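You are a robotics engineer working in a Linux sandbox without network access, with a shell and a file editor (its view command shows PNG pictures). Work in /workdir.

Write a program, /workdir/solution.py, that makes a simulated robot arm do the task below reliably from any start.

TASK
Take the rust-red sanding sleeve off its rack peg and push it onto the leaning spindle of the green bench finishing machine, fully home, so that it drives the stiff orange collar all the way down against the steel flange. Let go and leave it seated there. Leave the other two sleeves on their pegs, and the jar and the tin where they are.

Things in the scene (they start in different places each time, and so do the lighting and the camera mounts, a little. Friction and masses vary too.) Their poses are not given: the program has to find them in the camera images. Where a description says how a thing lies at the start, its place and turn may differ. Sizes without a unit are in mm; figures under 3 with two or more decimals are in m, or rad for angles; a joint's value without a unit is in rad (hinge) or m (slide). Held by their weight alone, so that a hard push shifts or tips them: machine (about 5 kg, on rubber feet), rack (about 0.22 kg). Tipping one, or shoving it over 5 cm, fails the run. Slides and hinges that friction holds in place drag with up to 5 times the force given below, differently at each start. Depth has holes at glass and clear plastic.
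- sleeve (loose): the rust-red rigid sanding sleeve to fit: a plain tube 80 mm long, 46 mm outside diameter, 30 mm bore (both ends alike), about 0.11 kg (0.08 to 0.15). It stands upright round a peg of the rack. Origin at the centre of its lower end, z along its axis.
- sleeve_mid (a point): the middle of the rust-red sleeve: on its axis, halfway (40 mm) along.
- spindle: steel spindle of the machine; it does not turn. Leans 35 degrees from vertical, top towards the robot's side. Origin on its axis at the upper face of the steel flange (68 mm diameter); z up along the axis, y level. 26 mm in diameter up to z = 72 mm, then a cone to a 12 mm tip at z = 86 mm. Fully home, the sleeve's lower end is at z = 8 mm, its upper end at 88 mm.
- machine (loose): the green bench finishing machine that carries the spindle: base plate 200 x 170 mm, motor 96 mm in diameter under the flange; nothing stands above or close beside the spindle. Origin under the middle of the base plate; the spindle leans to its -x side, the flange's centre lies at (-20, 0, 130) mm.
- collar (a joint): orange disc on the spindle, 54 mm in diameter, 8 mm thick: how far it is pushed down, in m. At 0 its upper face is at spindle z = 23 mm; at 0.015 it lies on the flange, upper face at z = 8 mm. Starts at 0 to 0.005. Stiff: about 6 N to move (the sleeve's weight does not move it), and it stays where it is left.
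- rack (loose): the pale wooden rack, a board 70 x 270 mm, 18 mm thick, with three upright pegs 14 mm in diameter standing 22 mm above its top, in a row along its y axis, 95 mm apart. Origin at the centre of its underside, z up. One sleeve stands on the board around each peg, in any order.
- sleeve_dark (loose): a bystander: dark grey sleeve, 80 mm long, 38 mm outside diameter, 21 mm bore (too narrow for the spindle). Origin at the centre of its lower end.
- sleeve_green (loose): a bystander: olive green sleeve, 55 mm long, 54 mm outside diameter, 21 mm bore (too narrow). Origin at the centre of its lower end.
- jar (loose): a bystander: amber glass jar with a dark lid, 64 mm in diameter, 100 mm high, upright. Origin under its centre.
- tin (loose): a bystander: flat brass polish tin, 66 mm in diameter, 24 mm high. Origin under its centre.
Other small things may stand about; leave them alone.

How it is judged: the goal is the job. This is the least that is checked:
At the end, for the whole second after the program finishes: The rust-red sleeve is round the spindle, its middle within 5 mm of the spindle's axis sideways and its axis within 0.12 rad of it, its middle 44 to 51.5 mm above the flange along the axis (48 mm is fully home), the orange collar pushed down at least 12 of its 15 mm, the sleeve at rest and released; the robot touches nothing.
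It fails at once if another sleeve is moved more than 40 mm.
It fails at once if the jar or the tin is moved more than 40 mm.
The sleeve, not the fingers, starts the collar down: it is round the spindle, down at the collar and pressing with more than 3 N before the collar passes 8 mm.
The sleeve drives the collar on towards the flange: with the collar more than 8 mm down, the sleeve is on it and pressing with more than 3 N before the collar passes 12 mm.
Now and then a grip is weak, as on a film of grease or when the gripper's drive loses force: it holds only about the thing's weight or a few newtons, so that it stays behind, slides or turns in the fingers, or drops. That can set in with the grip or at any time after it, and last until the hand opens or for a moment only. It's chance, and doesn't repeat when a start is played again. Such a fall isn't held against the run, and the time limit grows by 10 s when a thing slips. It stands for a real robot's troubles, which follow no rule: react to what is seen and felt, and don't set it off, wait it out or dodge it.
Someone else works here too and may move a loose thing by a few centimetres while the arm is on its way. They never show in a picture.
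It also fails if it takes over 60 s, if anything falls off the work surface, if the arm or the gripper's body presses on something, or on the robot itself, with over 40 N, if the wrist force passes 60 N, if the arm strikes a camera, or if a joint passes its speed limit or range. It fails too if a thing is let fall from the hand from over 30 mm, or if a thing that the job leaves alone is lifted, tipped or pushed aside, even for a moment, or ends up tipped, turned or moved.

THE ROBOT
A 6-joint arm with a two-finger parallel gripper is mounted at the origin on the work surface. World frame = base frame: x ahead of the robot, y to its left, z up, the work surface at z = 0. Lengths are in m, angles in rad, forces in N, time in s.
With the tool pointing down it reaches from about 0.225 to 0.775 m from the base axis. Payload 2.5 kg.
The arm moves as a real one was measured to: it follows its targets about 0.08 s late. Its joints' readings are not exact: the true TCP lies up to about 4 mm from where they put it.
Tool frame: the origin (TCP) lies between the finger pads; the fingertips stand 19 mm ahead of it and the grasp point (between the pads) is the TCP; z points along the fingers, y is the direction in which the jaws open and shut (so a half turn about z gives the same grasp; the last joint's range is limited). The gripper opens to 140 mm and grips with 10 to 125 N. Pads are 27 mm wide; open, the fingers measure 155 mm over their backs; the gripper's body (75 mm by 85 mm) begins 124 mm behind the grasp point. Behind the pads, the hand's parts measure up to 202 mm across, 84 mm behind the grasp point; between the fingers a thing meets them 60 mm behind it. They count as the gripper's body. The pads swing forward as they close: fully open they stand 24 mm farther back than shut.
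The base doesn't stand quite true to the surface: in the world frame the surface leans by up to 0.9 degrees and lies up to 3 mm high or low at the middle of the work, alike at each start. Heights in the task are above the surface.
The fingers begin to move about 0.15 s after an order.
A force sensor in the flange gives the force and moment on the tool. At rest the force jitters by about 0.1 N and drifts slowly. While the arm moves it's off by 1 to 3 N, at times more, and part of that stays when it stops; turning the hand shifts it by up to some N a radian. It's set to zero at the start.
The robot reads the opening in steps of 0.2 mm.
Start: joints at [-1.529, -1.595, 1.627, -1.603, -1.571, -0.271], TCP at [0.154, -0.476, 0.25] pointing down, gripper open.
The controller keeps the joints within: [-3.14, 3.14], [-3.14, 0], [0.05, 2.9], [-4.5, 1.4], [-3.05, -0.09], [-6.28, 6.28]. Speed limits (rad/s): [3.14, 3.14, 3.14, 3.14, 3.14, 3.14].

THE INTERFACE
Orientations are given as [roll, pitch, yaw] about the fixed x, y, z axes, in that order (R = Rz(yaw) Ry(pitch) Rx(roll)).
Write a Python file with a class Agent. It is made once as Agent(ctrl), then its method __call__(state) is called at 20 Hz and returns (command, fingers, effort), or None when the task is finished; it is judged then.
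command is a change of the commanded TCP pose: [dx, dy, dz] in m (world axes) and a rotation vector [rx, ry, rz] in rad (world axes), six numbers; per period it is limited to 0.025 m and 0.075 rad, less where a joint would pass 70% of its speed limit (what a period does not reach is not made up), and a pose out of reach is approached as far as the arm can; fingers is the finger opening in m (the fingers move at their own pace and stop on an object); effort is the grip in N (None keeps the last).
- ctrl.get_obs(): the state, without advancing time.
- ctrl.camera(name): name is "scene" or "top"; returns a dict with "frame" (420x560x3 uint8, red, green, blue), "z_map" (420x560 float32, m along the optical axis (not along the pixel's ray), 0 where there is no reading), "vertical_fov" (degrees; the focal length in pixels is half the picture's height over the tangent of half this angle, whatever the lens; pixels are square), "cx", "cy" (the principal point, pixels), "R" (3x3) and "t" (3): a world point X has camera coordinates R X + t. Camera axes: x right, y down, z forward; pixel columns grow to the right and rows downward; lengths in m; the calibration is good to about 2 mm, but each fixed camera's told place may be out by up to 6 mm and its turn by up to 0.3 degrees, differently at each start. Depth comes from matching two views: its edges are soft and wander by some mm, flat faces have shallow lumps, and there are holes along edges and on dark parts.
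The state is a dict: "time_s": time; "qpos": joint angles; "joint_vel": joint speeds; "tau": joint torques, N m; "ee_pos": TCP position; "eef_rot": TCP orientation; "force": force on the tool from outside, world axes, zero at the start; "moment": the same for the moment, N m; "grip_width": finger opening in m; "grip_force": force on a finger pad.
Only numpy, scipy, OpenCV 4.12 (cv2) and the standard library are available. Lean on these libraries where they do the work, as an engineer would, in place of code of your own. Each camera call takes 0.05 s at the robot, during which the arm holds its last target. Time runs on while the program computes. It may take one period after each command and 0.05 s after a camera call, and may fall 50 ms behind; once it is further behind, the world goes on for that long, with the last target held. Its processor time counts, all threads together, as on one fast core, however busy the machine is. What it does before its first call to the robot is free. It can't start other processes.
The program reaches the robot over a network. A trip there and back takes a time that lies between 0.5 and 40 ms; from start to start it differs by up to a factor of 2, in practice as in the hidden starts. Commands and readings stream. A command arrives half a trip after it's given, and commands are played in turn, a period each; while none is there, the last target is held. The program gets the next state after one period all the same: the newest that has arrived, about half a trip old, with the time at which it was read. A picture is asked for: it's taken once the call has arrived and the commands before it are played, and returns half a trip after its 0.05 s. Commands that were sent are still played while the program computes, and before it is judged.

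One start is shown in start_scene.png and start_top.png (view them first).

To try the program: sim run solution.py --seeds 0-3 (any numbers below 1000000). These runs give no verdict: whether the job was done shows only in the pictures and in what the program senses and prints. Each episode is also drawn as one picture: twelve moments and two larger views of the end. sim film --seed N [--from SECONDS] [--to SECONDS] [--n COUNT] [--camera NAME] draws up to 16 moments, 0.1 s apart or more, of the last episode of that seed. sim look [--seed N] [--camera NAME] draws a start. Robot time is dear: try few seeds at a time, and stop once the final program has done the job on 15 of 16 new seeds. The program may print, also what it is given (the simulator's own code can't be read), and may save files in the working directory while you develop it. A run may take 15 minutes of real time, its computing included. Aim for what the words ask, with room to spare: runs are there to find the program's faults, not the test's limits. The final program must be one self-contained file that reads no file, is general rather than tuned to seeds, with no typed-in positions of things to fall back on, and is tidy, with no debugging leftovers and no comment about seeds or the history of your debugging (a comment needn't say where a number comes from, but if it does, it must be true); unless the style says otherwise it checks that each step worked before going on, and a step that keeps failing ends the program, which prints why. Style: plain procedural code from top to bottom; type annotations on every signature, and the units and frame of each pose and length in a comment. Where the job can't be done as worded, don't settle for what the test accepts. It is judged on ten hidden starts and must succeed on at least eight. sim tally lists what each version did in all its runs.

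View /workdir/start_scene.png

View /workdir/start_top.png

```bash
cd /workdir; ls -la; sim --help; sim run --help; nproc; python3 -c "import sys,numpy,scipy,cv2;print(sys.version,numpy.__version__,scipy.__version__,cv2.__version__)"; python3 -c "import matplotlib"
```

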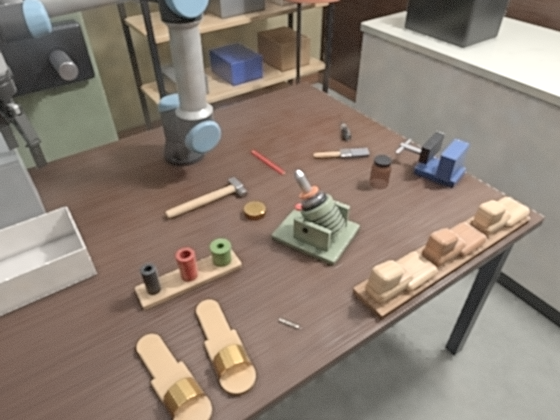

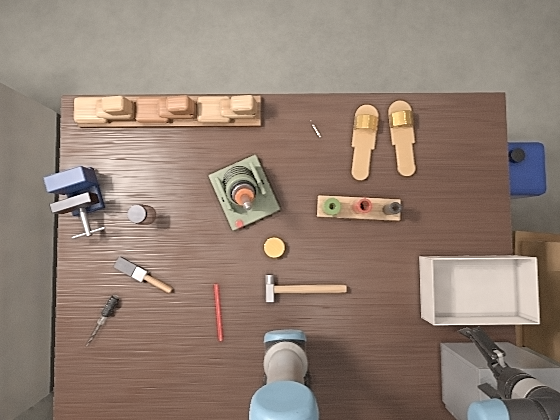

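```text
total 668
drwxr-xr-x  3 agent agent   4096 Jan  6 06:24 .
drwxr-xr-x 23 root  root    4096 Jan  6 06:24 ..
drwxr-xr-x  2 agent agent   4096 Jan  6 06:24 pics
-rw-r--r--  1 agent agent 340416 Jan  1  1970 start_scene.png
-rw-r--r--  1 agent agent 324804 Jan  1  1970 start_top.png
usage: sim [-h] {run,look,film,tally} ...

positional arguments:
  {run,look,film,tally}

options:
  -h, --help            show this help message and exit
usage: sim run [-h] [--seeds SEEDS] [--film] program

positional arguments:
  program

options:
  -h, --help     show this help message and exit
  --seeds SEEDS
  --film
4
3.13.15 (main, Aug  5 2026, 12:25:43) [GCC 15.3.0] 2.3.5 1.16.1 4.12.0
Traceback (most recent call last):
  File "<string>", line 1, in <module>
    import matplotlib
ModuleNotFoundError: No module named 'matplotlib'
```

```bash
cd /workdir; mkdir -p dev data; cat > dev/grab.py <<'E'
import pickle, time, numpy as np, os
class Agent:
    def __init__(s, ctrl):
        s.c=ctrl
    def __call__(s, st):
        d={'st':st}
        for n in ('top','scene'):
            d[n]=[s.c.camera(n) for _ in range(4)]
        d['st2']=s.c.get_obs()
        k=len(os.listdir('/workdir/data'))
        pickle.dump(d,open(f'/workdir/data/g{k}.pkl','wb'))
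        print(k, st, d['st2']['time_s'])
        for n in ('top','scene'): print({k:v for k,v in d[n][0].items() if k not in('frame','z_map')})
        return None
E
sim run dev/grab.py --seeds 0-0; sim look --help; sim film --help; ls pics data
```

```text
seed 0: ran (1.97 s)
  peaks (forces smoothed over 0.04 s; joint_speed as a share of its limit): {'wrist_N': 0.05, 'joint_speed': 0.0}
  printed:
    0 {'time_s': 0.0, 'qpos': array([-1.529304, -1.5945  ,  1.6272  , -1.6035  , -1.5708  , -0.271308]), 'joint_vel': array([ 1.28116483e-03, -5.63576779e-04, -1.77275089e-03, -7.75104821e-04,
           -1.37999445e-03, -7.54840703e-05]), 'tau': array([ 5.63648011e-02, -2.23697243e+01, -2.37170935e+01, -2.70896523e+00,
            1.03922482e-02,  2.11814374e-02]), 'ee_pos': array([ 0.15386536, -0.47574558,  0.25019886]), 'eef_rot': array([ 3.14158813e+00, -2.55445470e-06, -1.25799600e+00]), 'force': array([0., 0., 0.]), 'moment': array([-4.76335004e-05, -6.70218568e-04,  4.05422182e-04]), 'grip_force': 0.0, 'grip_width': 0.14007} 0.65
    {'vertical_fov': 57.29312364758348, 'cx': 278.82355425675377, 'cy': 207.55125139318764, 'R': array([[-0.00735374, -0.99996967, -0.00256359],
           [-0.9975251 ,  0.00751498, -0.06990857],
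           [ 0.06992572,  0.00204315, -0.99755011]]), 't': array([0.01130209, 0.55861293, 1.21020418])}
    {'vertical_fov': 52.59139588712914, 'cx': 273.8605159431668, 'cy': 208.32151980262492, 'R': array([[ 0.55548515,  0.83151262,  0.00479753],
           [ 0.54319407, -0.35849587, -0.75922389],
           [-0.62958435,  0.42434358, -0.65081185]]), 't': array([-0.31876724, -0.2060893 ,  1.56127506])}
1 run
usage: sim look [-h] [--seed SEED] [--camera CAMERA]

options:
  -h, --help       show this help message and exit
  --seed SEED
  --camera CAMERA
usage: sim film [-h] [--seed SEED] [--from START] [--to STOP] [--n N]
                [--camera CAMERA]

options:
  -h, --help       show this help message and exit
  --seed SEED
  --from START
  --to STOP
  --n N
  --camera CAMERA
data:
g0.pkl

pics:
```

```bash
cd /workdir; for s in 1 2 3 4 5 6 7; do sim run dev/grab.py --seeds $s-$s | head -1; done; ls data pics; cat > dev/v.py <<'E'
import pickle,cv2,numpy as np
for n in ('top','scene'):
    ims=[cv2.cvtColor(pickle.load(open(f'data/g{k}.pkl','rb'))[n][0]['frame'],cv2.COLOR_RGB2BGR) for k in range(8)]
    cv2.imwrite(f'dev/all_{n}.png',np.vstack([np.hstack(ims[i:i+3]+[ims[0]*0]*(3-len(ims[i:i+3]))) for i in (0,3,6)]))
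E
python3 dev/v.py
```

View /workdir/dev/all_top.png

View /workdir/dev/all_scene.png

```text
seed 1: ran (1.92 s)
seed 2: ran (2.0 s)
seed 3: ran (1.95 s)
seed 4: ran (2.02 s)
seed 5: ran (1.95 s)
seed 6: ran (2.02 s)
seed 7: ran (2.02 s)
data:
g0.pkl
g1.pkl
g2.pkl
g3.pkl
g4.pkl
g5.pkl
g6.pkl
g7.pkl

pics:
```

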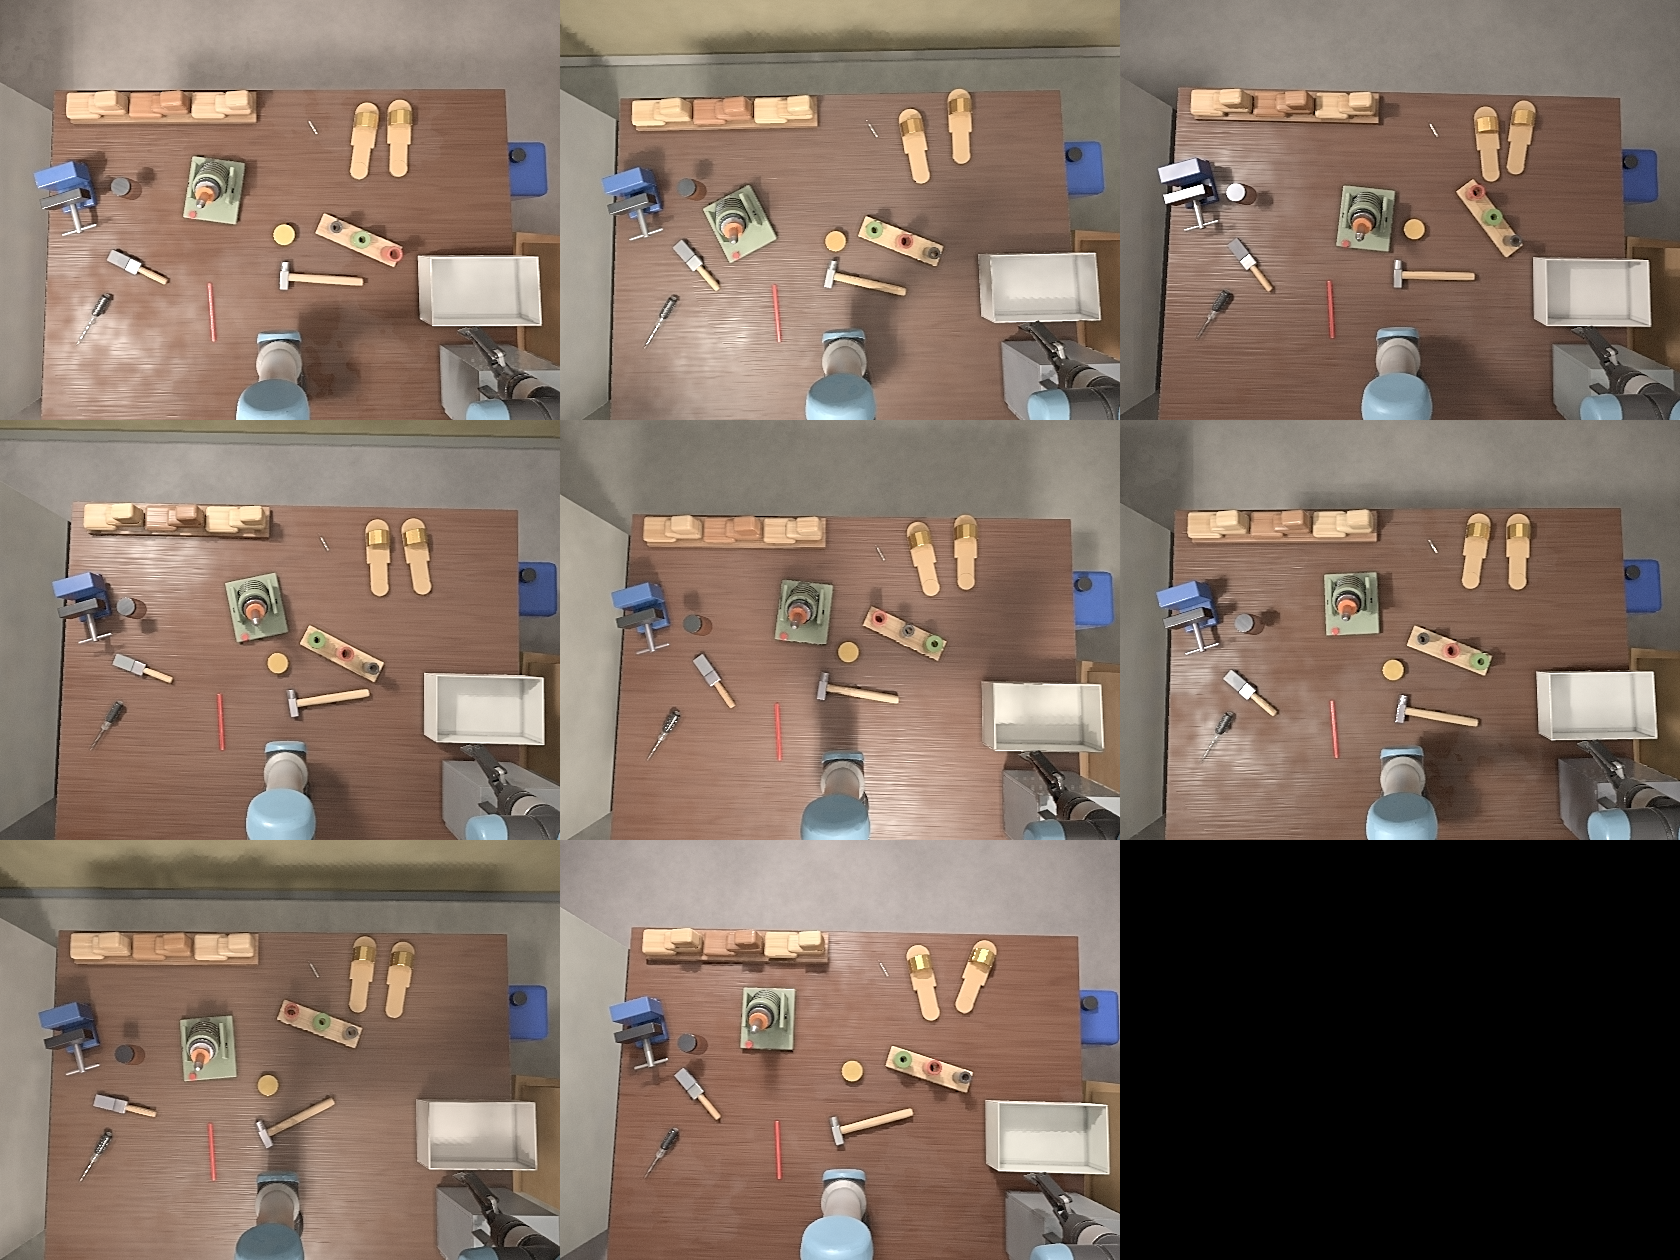

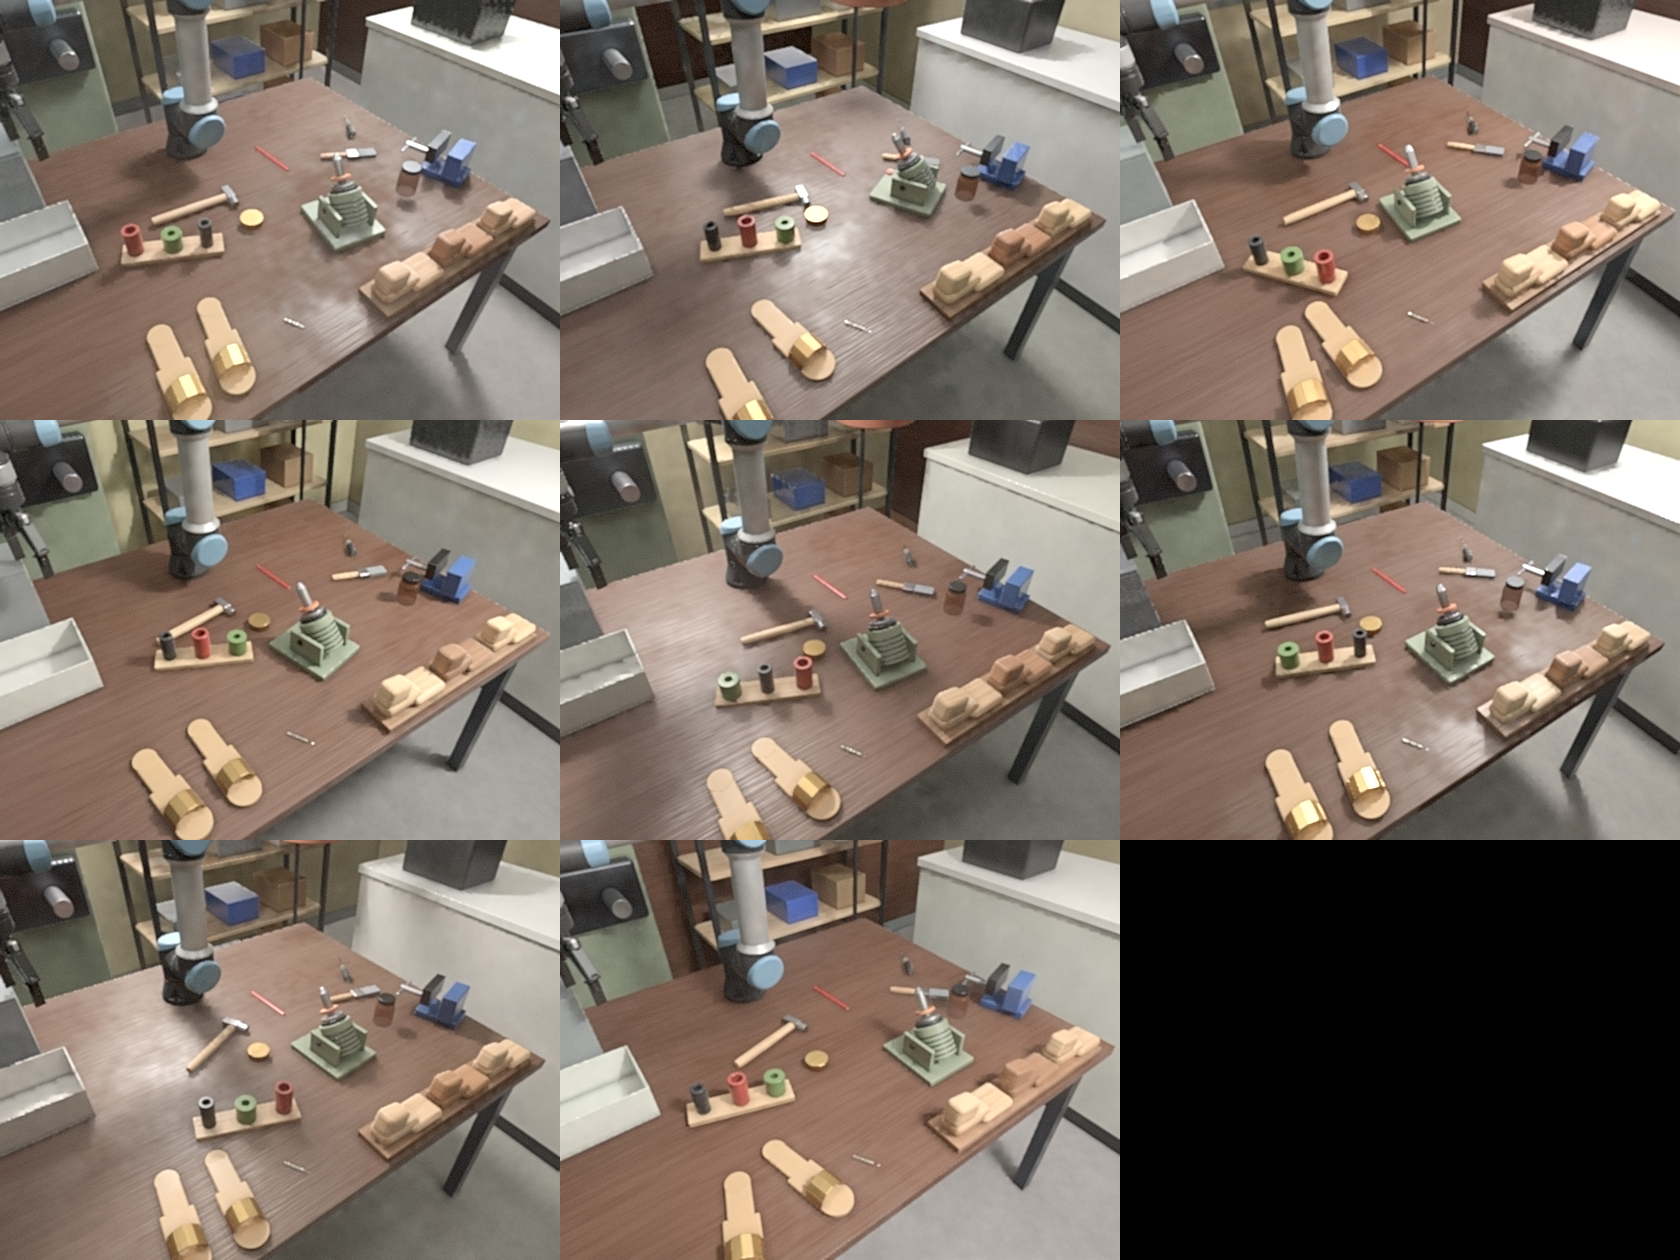

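```bash
cd /workdir; cat > dev/c.py <<'E'
import pickle,cv2,numpy as np
def load(k): return pickle.load(open(f'/workdir/data/g{k}.pkl','rb'))
def cloud(c):
    z=c['z_map'];h,w=z.shape;f=h/2/np.tan(np.radians(c['vertical_fov'])/2)
    u,v=np.meshgrid(np.arange(w),np.arange(h))
    P=np.stack([(u-c['cx'])/f*z,(v-c['cy'])/f*z,z],-1)
    W=(P-c['t'])@c['R'];W[z==0]=np.nan;return W
def proj(c,X):
    f=210/np.tan(np.radians(c['vertical_fov'])/2);P=np.asarray(X)@c['R'].T+c['t']
    return np.stack([P[...,0]/P[...,2]*f+c['cx'],P[...,1]/P[...,2]*f+c['cy']],-1)
E
cat > dev/v2.py <<'E'
from c import *
rows=[]
for k,(m,r) in {0:((212,190),(360,240)),2:((246,218),(372,218)),4:((244,190),(345,212))}.items():
    d=load(k);W=cloud(d['top'][0])
    for n in ('top','scene'):
        row=[]
        for (u,v) in (m,r):
            X=np.nanmedian(W[v-2:v+3,u-2:u+3].reshape(-1,3),0)
            c=d[n][0];uu,vv=proj(c,X).astype(int)
            sl=np.s_[vv-50:vv+50,uu-55:uu+55]
            im=cv2.cvtColor(c['frame'],cv2.COLOR_RGB2BGR)[sl]
            Z=cloud(c)[...,2][sl]
            zi=cv2.applyColorMap(np.clip(np.nan_to_num(Z+.01)/.22*255,0,255).astype(np.uint8),cv2.COLORMAP_TURBO);zi[np.isnan(Z)]=0
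            row+=[cv2.resize(im,None,fx=4,fy=4,interpolation=cv2.INTER_CUBIC),cv2.resize(zi,None,fx=4,fy=4,interpolation=0)]
        rows.append(np.hstack(row))
    for n in ('top','scene'):
        zs=np.array([c['z_map'] for c in d[n]]);zs[zs==0]=np.nan
        fs=np.array([c['frame'] for c in d[n]]).astype(float)
        print(n,'temporal sd',np.nanmedian(np.std(zs,0)[150:300,150:400]),fs.std(0).mean(), -d[n][0]['R'].T@d[n][0]['t'])
        W=cloud(d[n][0]).reshape(-1,3);s=(abs(W[:,2])<.015)&(W[:,0]>.2)&(W[:,0]<.8)&(abs(W[:,1])<.5)
        A=np.c_[W[s,0]-.5,W[s,1],np.ones(s.sum())];p=np.linalg.lstsq(A,W[s,2])[0];print(p,np.std(A@p-W[s,2]))
cv2.imwrite('/workdir/dev/z.png',np.vstack(rows[:4]))
E
cd dev; python3 v2.py
```

View /workdir/dev/z.png

```text
top temporal sd 0.0021430051 1.517599139561902 [0.47268913 0.00463115 1.24632012]
[-0.00295287  0.00450198  0.00414772] 0.0036194132487430654
scene temporal sd 0.0024261852 1.6626543815868389 [ 1.2719713  -0.47134023  0.86115769]
[-0.00706933  0.00606975  0.00547293] 0.0038629714381797783
top temporal sd 0.0022116457 1.7922443950151339 [0.46672626 0.03203454 1.27284407]
[0.00052774 0.0048186  0.00480107] 0.0035231617237217075
scene temporal sd 0.0024685988 1.6056155995470929 [ 1.29121829 -0.46511621  0.84687316]
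[-0.00142439  0.00670317 -0.00164598] 0.005156825638165526
top temporal sd 0.0022365921 1.5742039668220296 [0.45634446 0.0019856  1.27082673]
[-0.00464049  0.00295471 -0.00316845] 0.004752249031081016
scene temporal sd 0.0025298395 1.7171935319735865 [ 1.28801753 -0.45547851  0.84784755]
[-0.00560203  0.00387531  0.00674036] 0.003217977503477512
```

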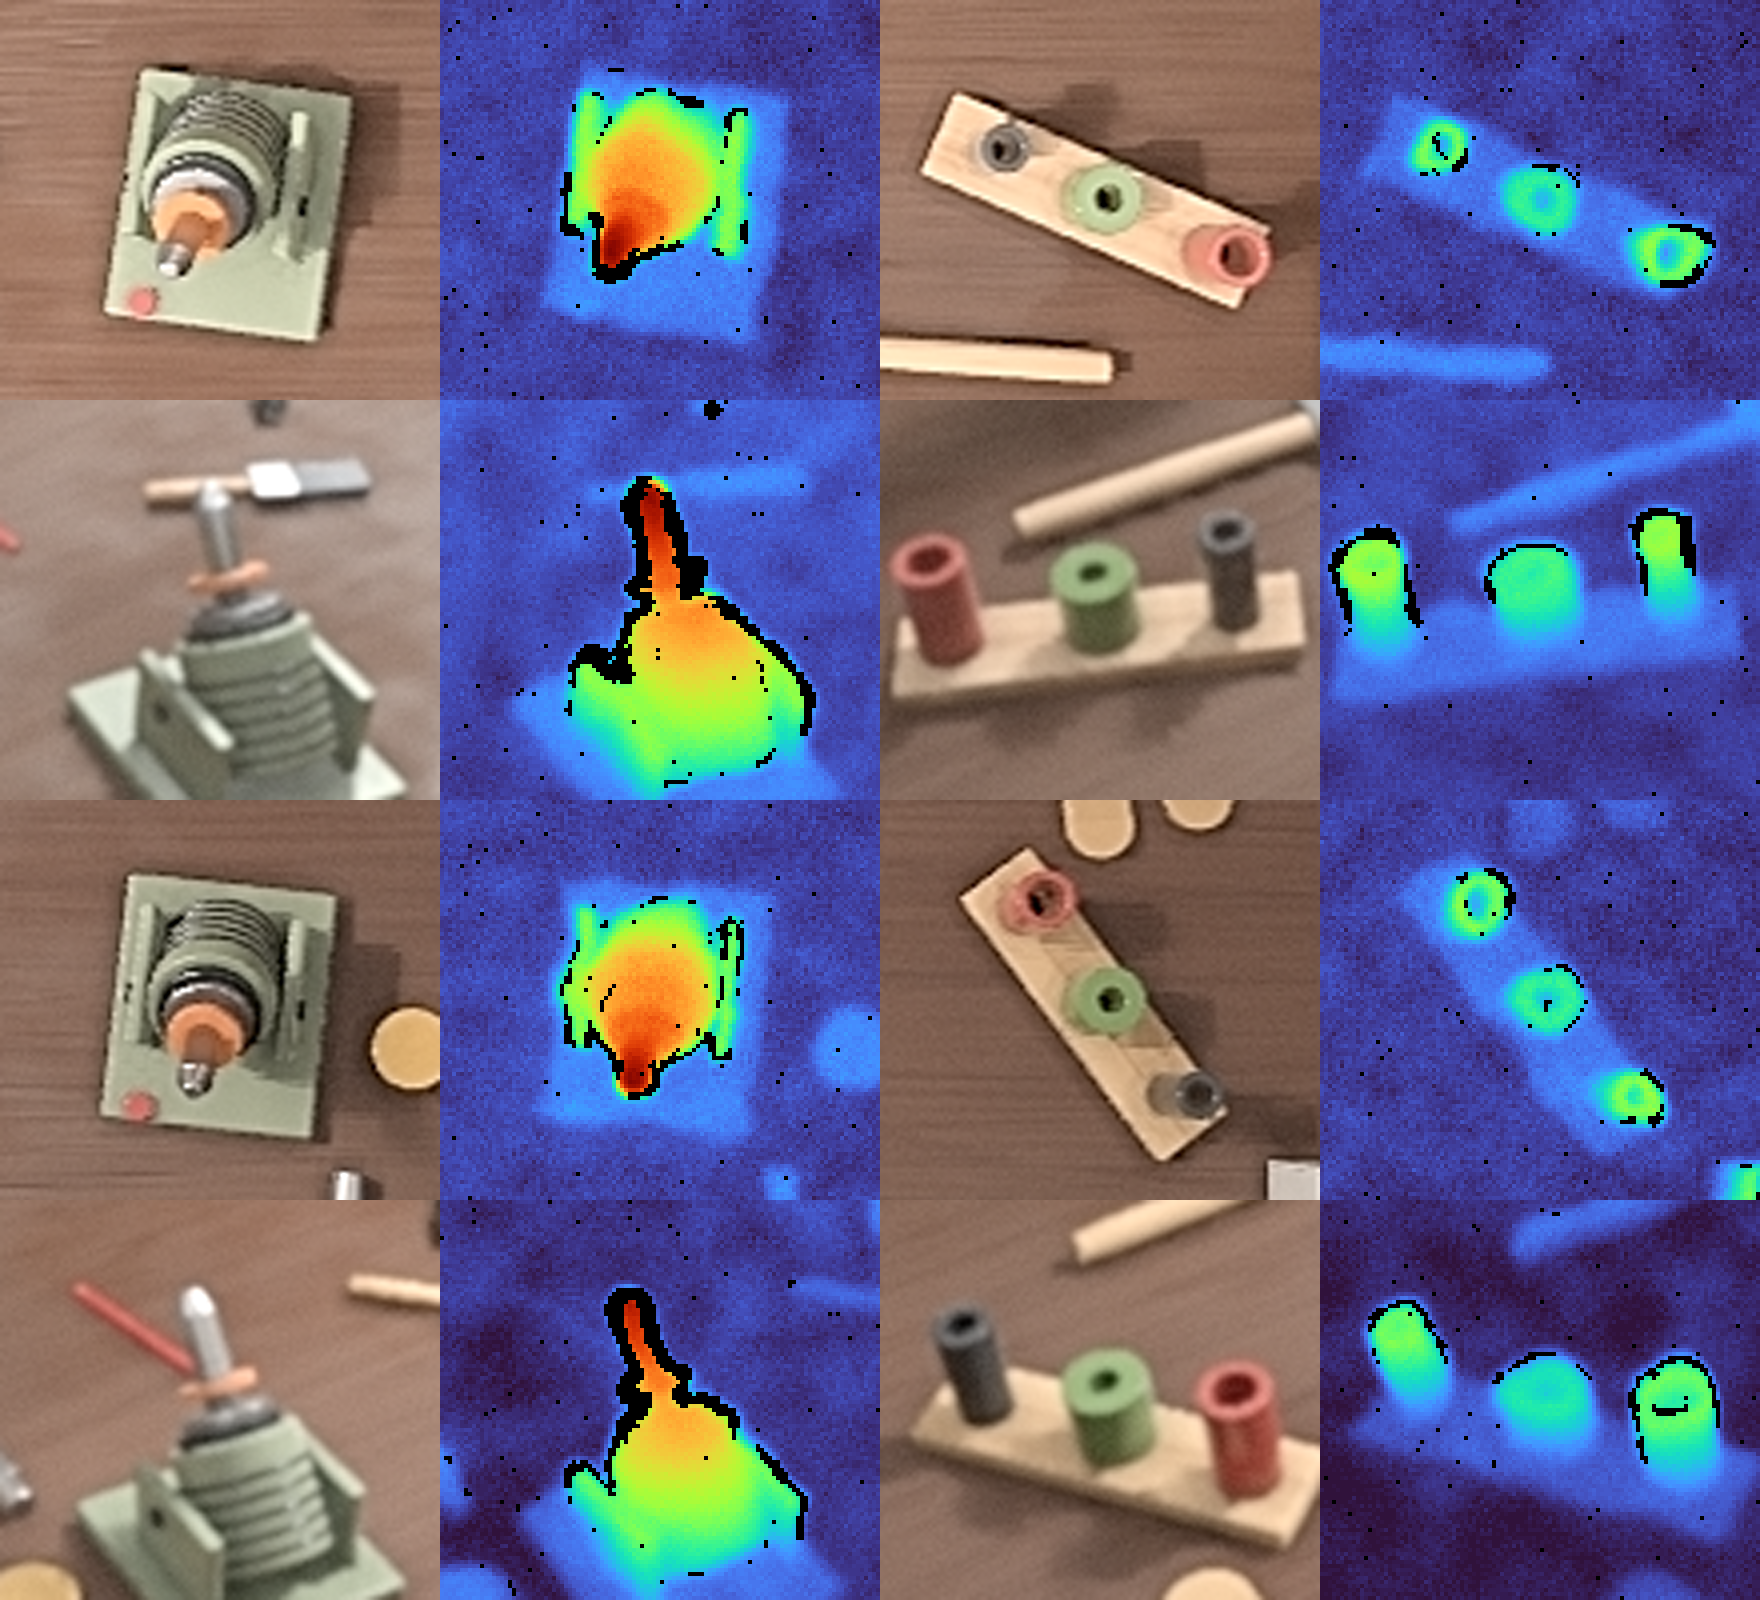

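```bash
cd /workdir/dev; cat > v3.py <<'E'
from c import *
np.set_printoptions(precision=2,suppress=True,linewidth=200)
rows=[]
for k in range(8):
    d=load(k);row=[]
    for n in ('top','scene'):
        c=d[n][0];im=c['frame'].astype(np.float32)+8
        L=np.log(im);a=L[...,0]-L[...,1];b=L[...,1]-L[...,2]
        W=cloud(c);z=W[...,2]
        ws=(W[...,0]>.3)&(W[...,0]<.72)&(abs(W[...,1])<.45)
        def st(m): return np.percentile(a[m],[5,50,95]),np.percentile(b[m],[5,50,95])
        print(k,n,'table',*st(ws&(abs(z)<.008)),'red',*st(ws&(z>.05)&(z<.11)&(W[...,1]<0)&(a>.3)&(b<.2)),'org',*st(ws&(z>.13)&(a>.25)&(W[...,1]>0)),'grn',*st(ws&(z>.012)&(z<.03)&(a<.05)&(W[...,1]>0.05)))
        sl=np.s_[140:320,110:420]
        row+=[cv2.applyColorMap(np.clip((x[sl]+o)*s,0,255).astype(np.uint8),cv2.COLORMAP_TURBO) for x,o,s in((a,.2,255),(a-b,.4,230),(b,.1,400))]
    rows.append(np.hstack(row))
cv2.imwrite('z.png',np.vstack(rows))
E
python3 v3.py
```

View /workdir/dev/z.png

```text
0 top table [0.22 0.26 0.31] [0.13 0.17 0.22] red [0.34 0.41 0.55] [0.09 0.15 0.19] org [0.26 0.36 0.49] [0.21 0.31 0.47] grn [-0.02 -0.01  0.04] [0.12 0.15 0.17]
0 scene table [0.13 0.18 0.23] [0.08 0.11 0.17] red [0.38 0.53 0.76] [0.07 0.15 0.19] org [0.25 0.27 0.29] [0.15 0.18 0.19] grn [-0.03 -0.02  0.03] [0.05 0.08 0.15]
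1 top table [0.11 0.19 0.23] [0.1  0.13 0.26] red [0.31 0.39 0.44] [0.13 0.17 0.2 ] org [0.26 0.35 0.47] [0.2  0.28 0.41] grn [-0.02 -0.02  0.03] [0.03 0.16 0.2 ]
1 scene table [0.04 0.1  0.17] [0.03 0.06 0.19] red [0.32 0.6  0.95] [0.05 0.15 0.19] org [0.26 0.31 0.39] [0.13 0.17 0.24] grn [-0.04 -0.03  0.  ] [0.08 0.12 0.21]
2 top table [0.19 0.25 0.29] [0.11 0.15 0.19] red [0.34 0.45 0.55] [0.12 0.18 0.2 ] org [0.28 0.38 0.52] [0.19 0.3  0.47] grn [-0.01 -0.01  0.04] [0.12 0.15 0.18]
2 scene table [0.16 0.21 0.26] [0.11 0.13 0.22] red [0.39 0.56 0.98] [0.07 0.11 0.19] org [0.25 0.26 0.28] [0.16 0.16 0.18] grn [-0.06 -0.04  0.  ] [0.12 0.14 0.23]
3 top table [0.19 0.25 0.28] [0.12 0.15 0.18] red [0.32 0.41 0.51] [0.11 0.16 0.2 ] org [0.27 0.38 0.5 ] [0.14 0.25 0.37] grn [-0.02 -0.01  0.04] [0.12 0.15 0.18]
3 scene table [0.15 0.23 0.26] [0.13 0.15 0.23] red [0.41 0.58 0.8 ] [0.08 0.13 0.19] org [0.25 0.3  0.37] [0.14 0.18 0.24] grn [-0.05 -0.04 -0.  ] [0.13 0.15 0.25]
4 top table [0.2  0.24 0.27] [0.12 0.14 0.22] red [0.35 0.4  0.48] [0.1  0.14 0.19] org [0.28 0.42 0.54] [0.14 0.24 0.34] grn [-0.01 -0.01  0.03] [0.14 0.17 0.2 ]
4 scene table [0.07 0.12 0.22] [0.04 0.07 0.13] red [0.32 0.52 0.74] [0.06 0.15 0.19] org [0.26 0.32 0.36] [0.11 0.15 0.18] grn [-0.03 -0.01  0.04] [0.11 0.14 0.21]
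5 top table [0.2  0.25 0.29] [0.13 0.17 0.22] red [0.34 0.41 0.52] [0.11 0.15 0.18] org [0.29 0.41 0.6 ] [0.15 0.27 0.44] grn [-0.03 -0.02  0.02] [0.12 0.15 0.18]
5 scene table [0.15 0.19 0.23] [0.09 0.12 0.17] red [0.35 0.51 0.87] [0.06 0.13 0.2 ] org [0.27 0.33 0.38] [0.1  0.16 0.19] grn [-0.04 -0.03  0.  ] [0.08 0.12 0.19]
6 top table [0.18 0.22 0.25] [0.13 0.15 0.21] red [0.32 0.4  0.47] [0.13 0.17 0.2 ] org [0.27 0.35 0.5 ] [0.19 0.26 0.42] grn [-0.01 -0.01  0.03] [0.14 0.17 0.19]
6 scene table [0.07 0.12 0.2 ] [0.05 0.08 0.14] red [0.34 0.51 0.68] [0.07 0.16 0.19] org [0.26 0.28 0.32] [0.14 0.17 0.19] grn [-0.03 -0.02  0.03] [0.11 0.15 0.2 ]
7 top table [0.25 0.29 0.35] [0.14 0.17 0.22] red [0.35 0.42 0.6 ] [0.09 0.14 0.19] org [0.26 0.36 0.43] [0.19 0.28 0.36] grn [-0.02 -0.01  0.03] [0.12 0.14 0.18]
7 scene table [0.24 0.26 0.29] [0.14 0.16 0.19] red [0.4  0.59 0.68] [0.08 0.13 0.18] org [0.25 0.27 0.32] [0.17 0.19 0.22] grn [-0.04 -0.03  0.03] [0.12 0.14 0.17]
```

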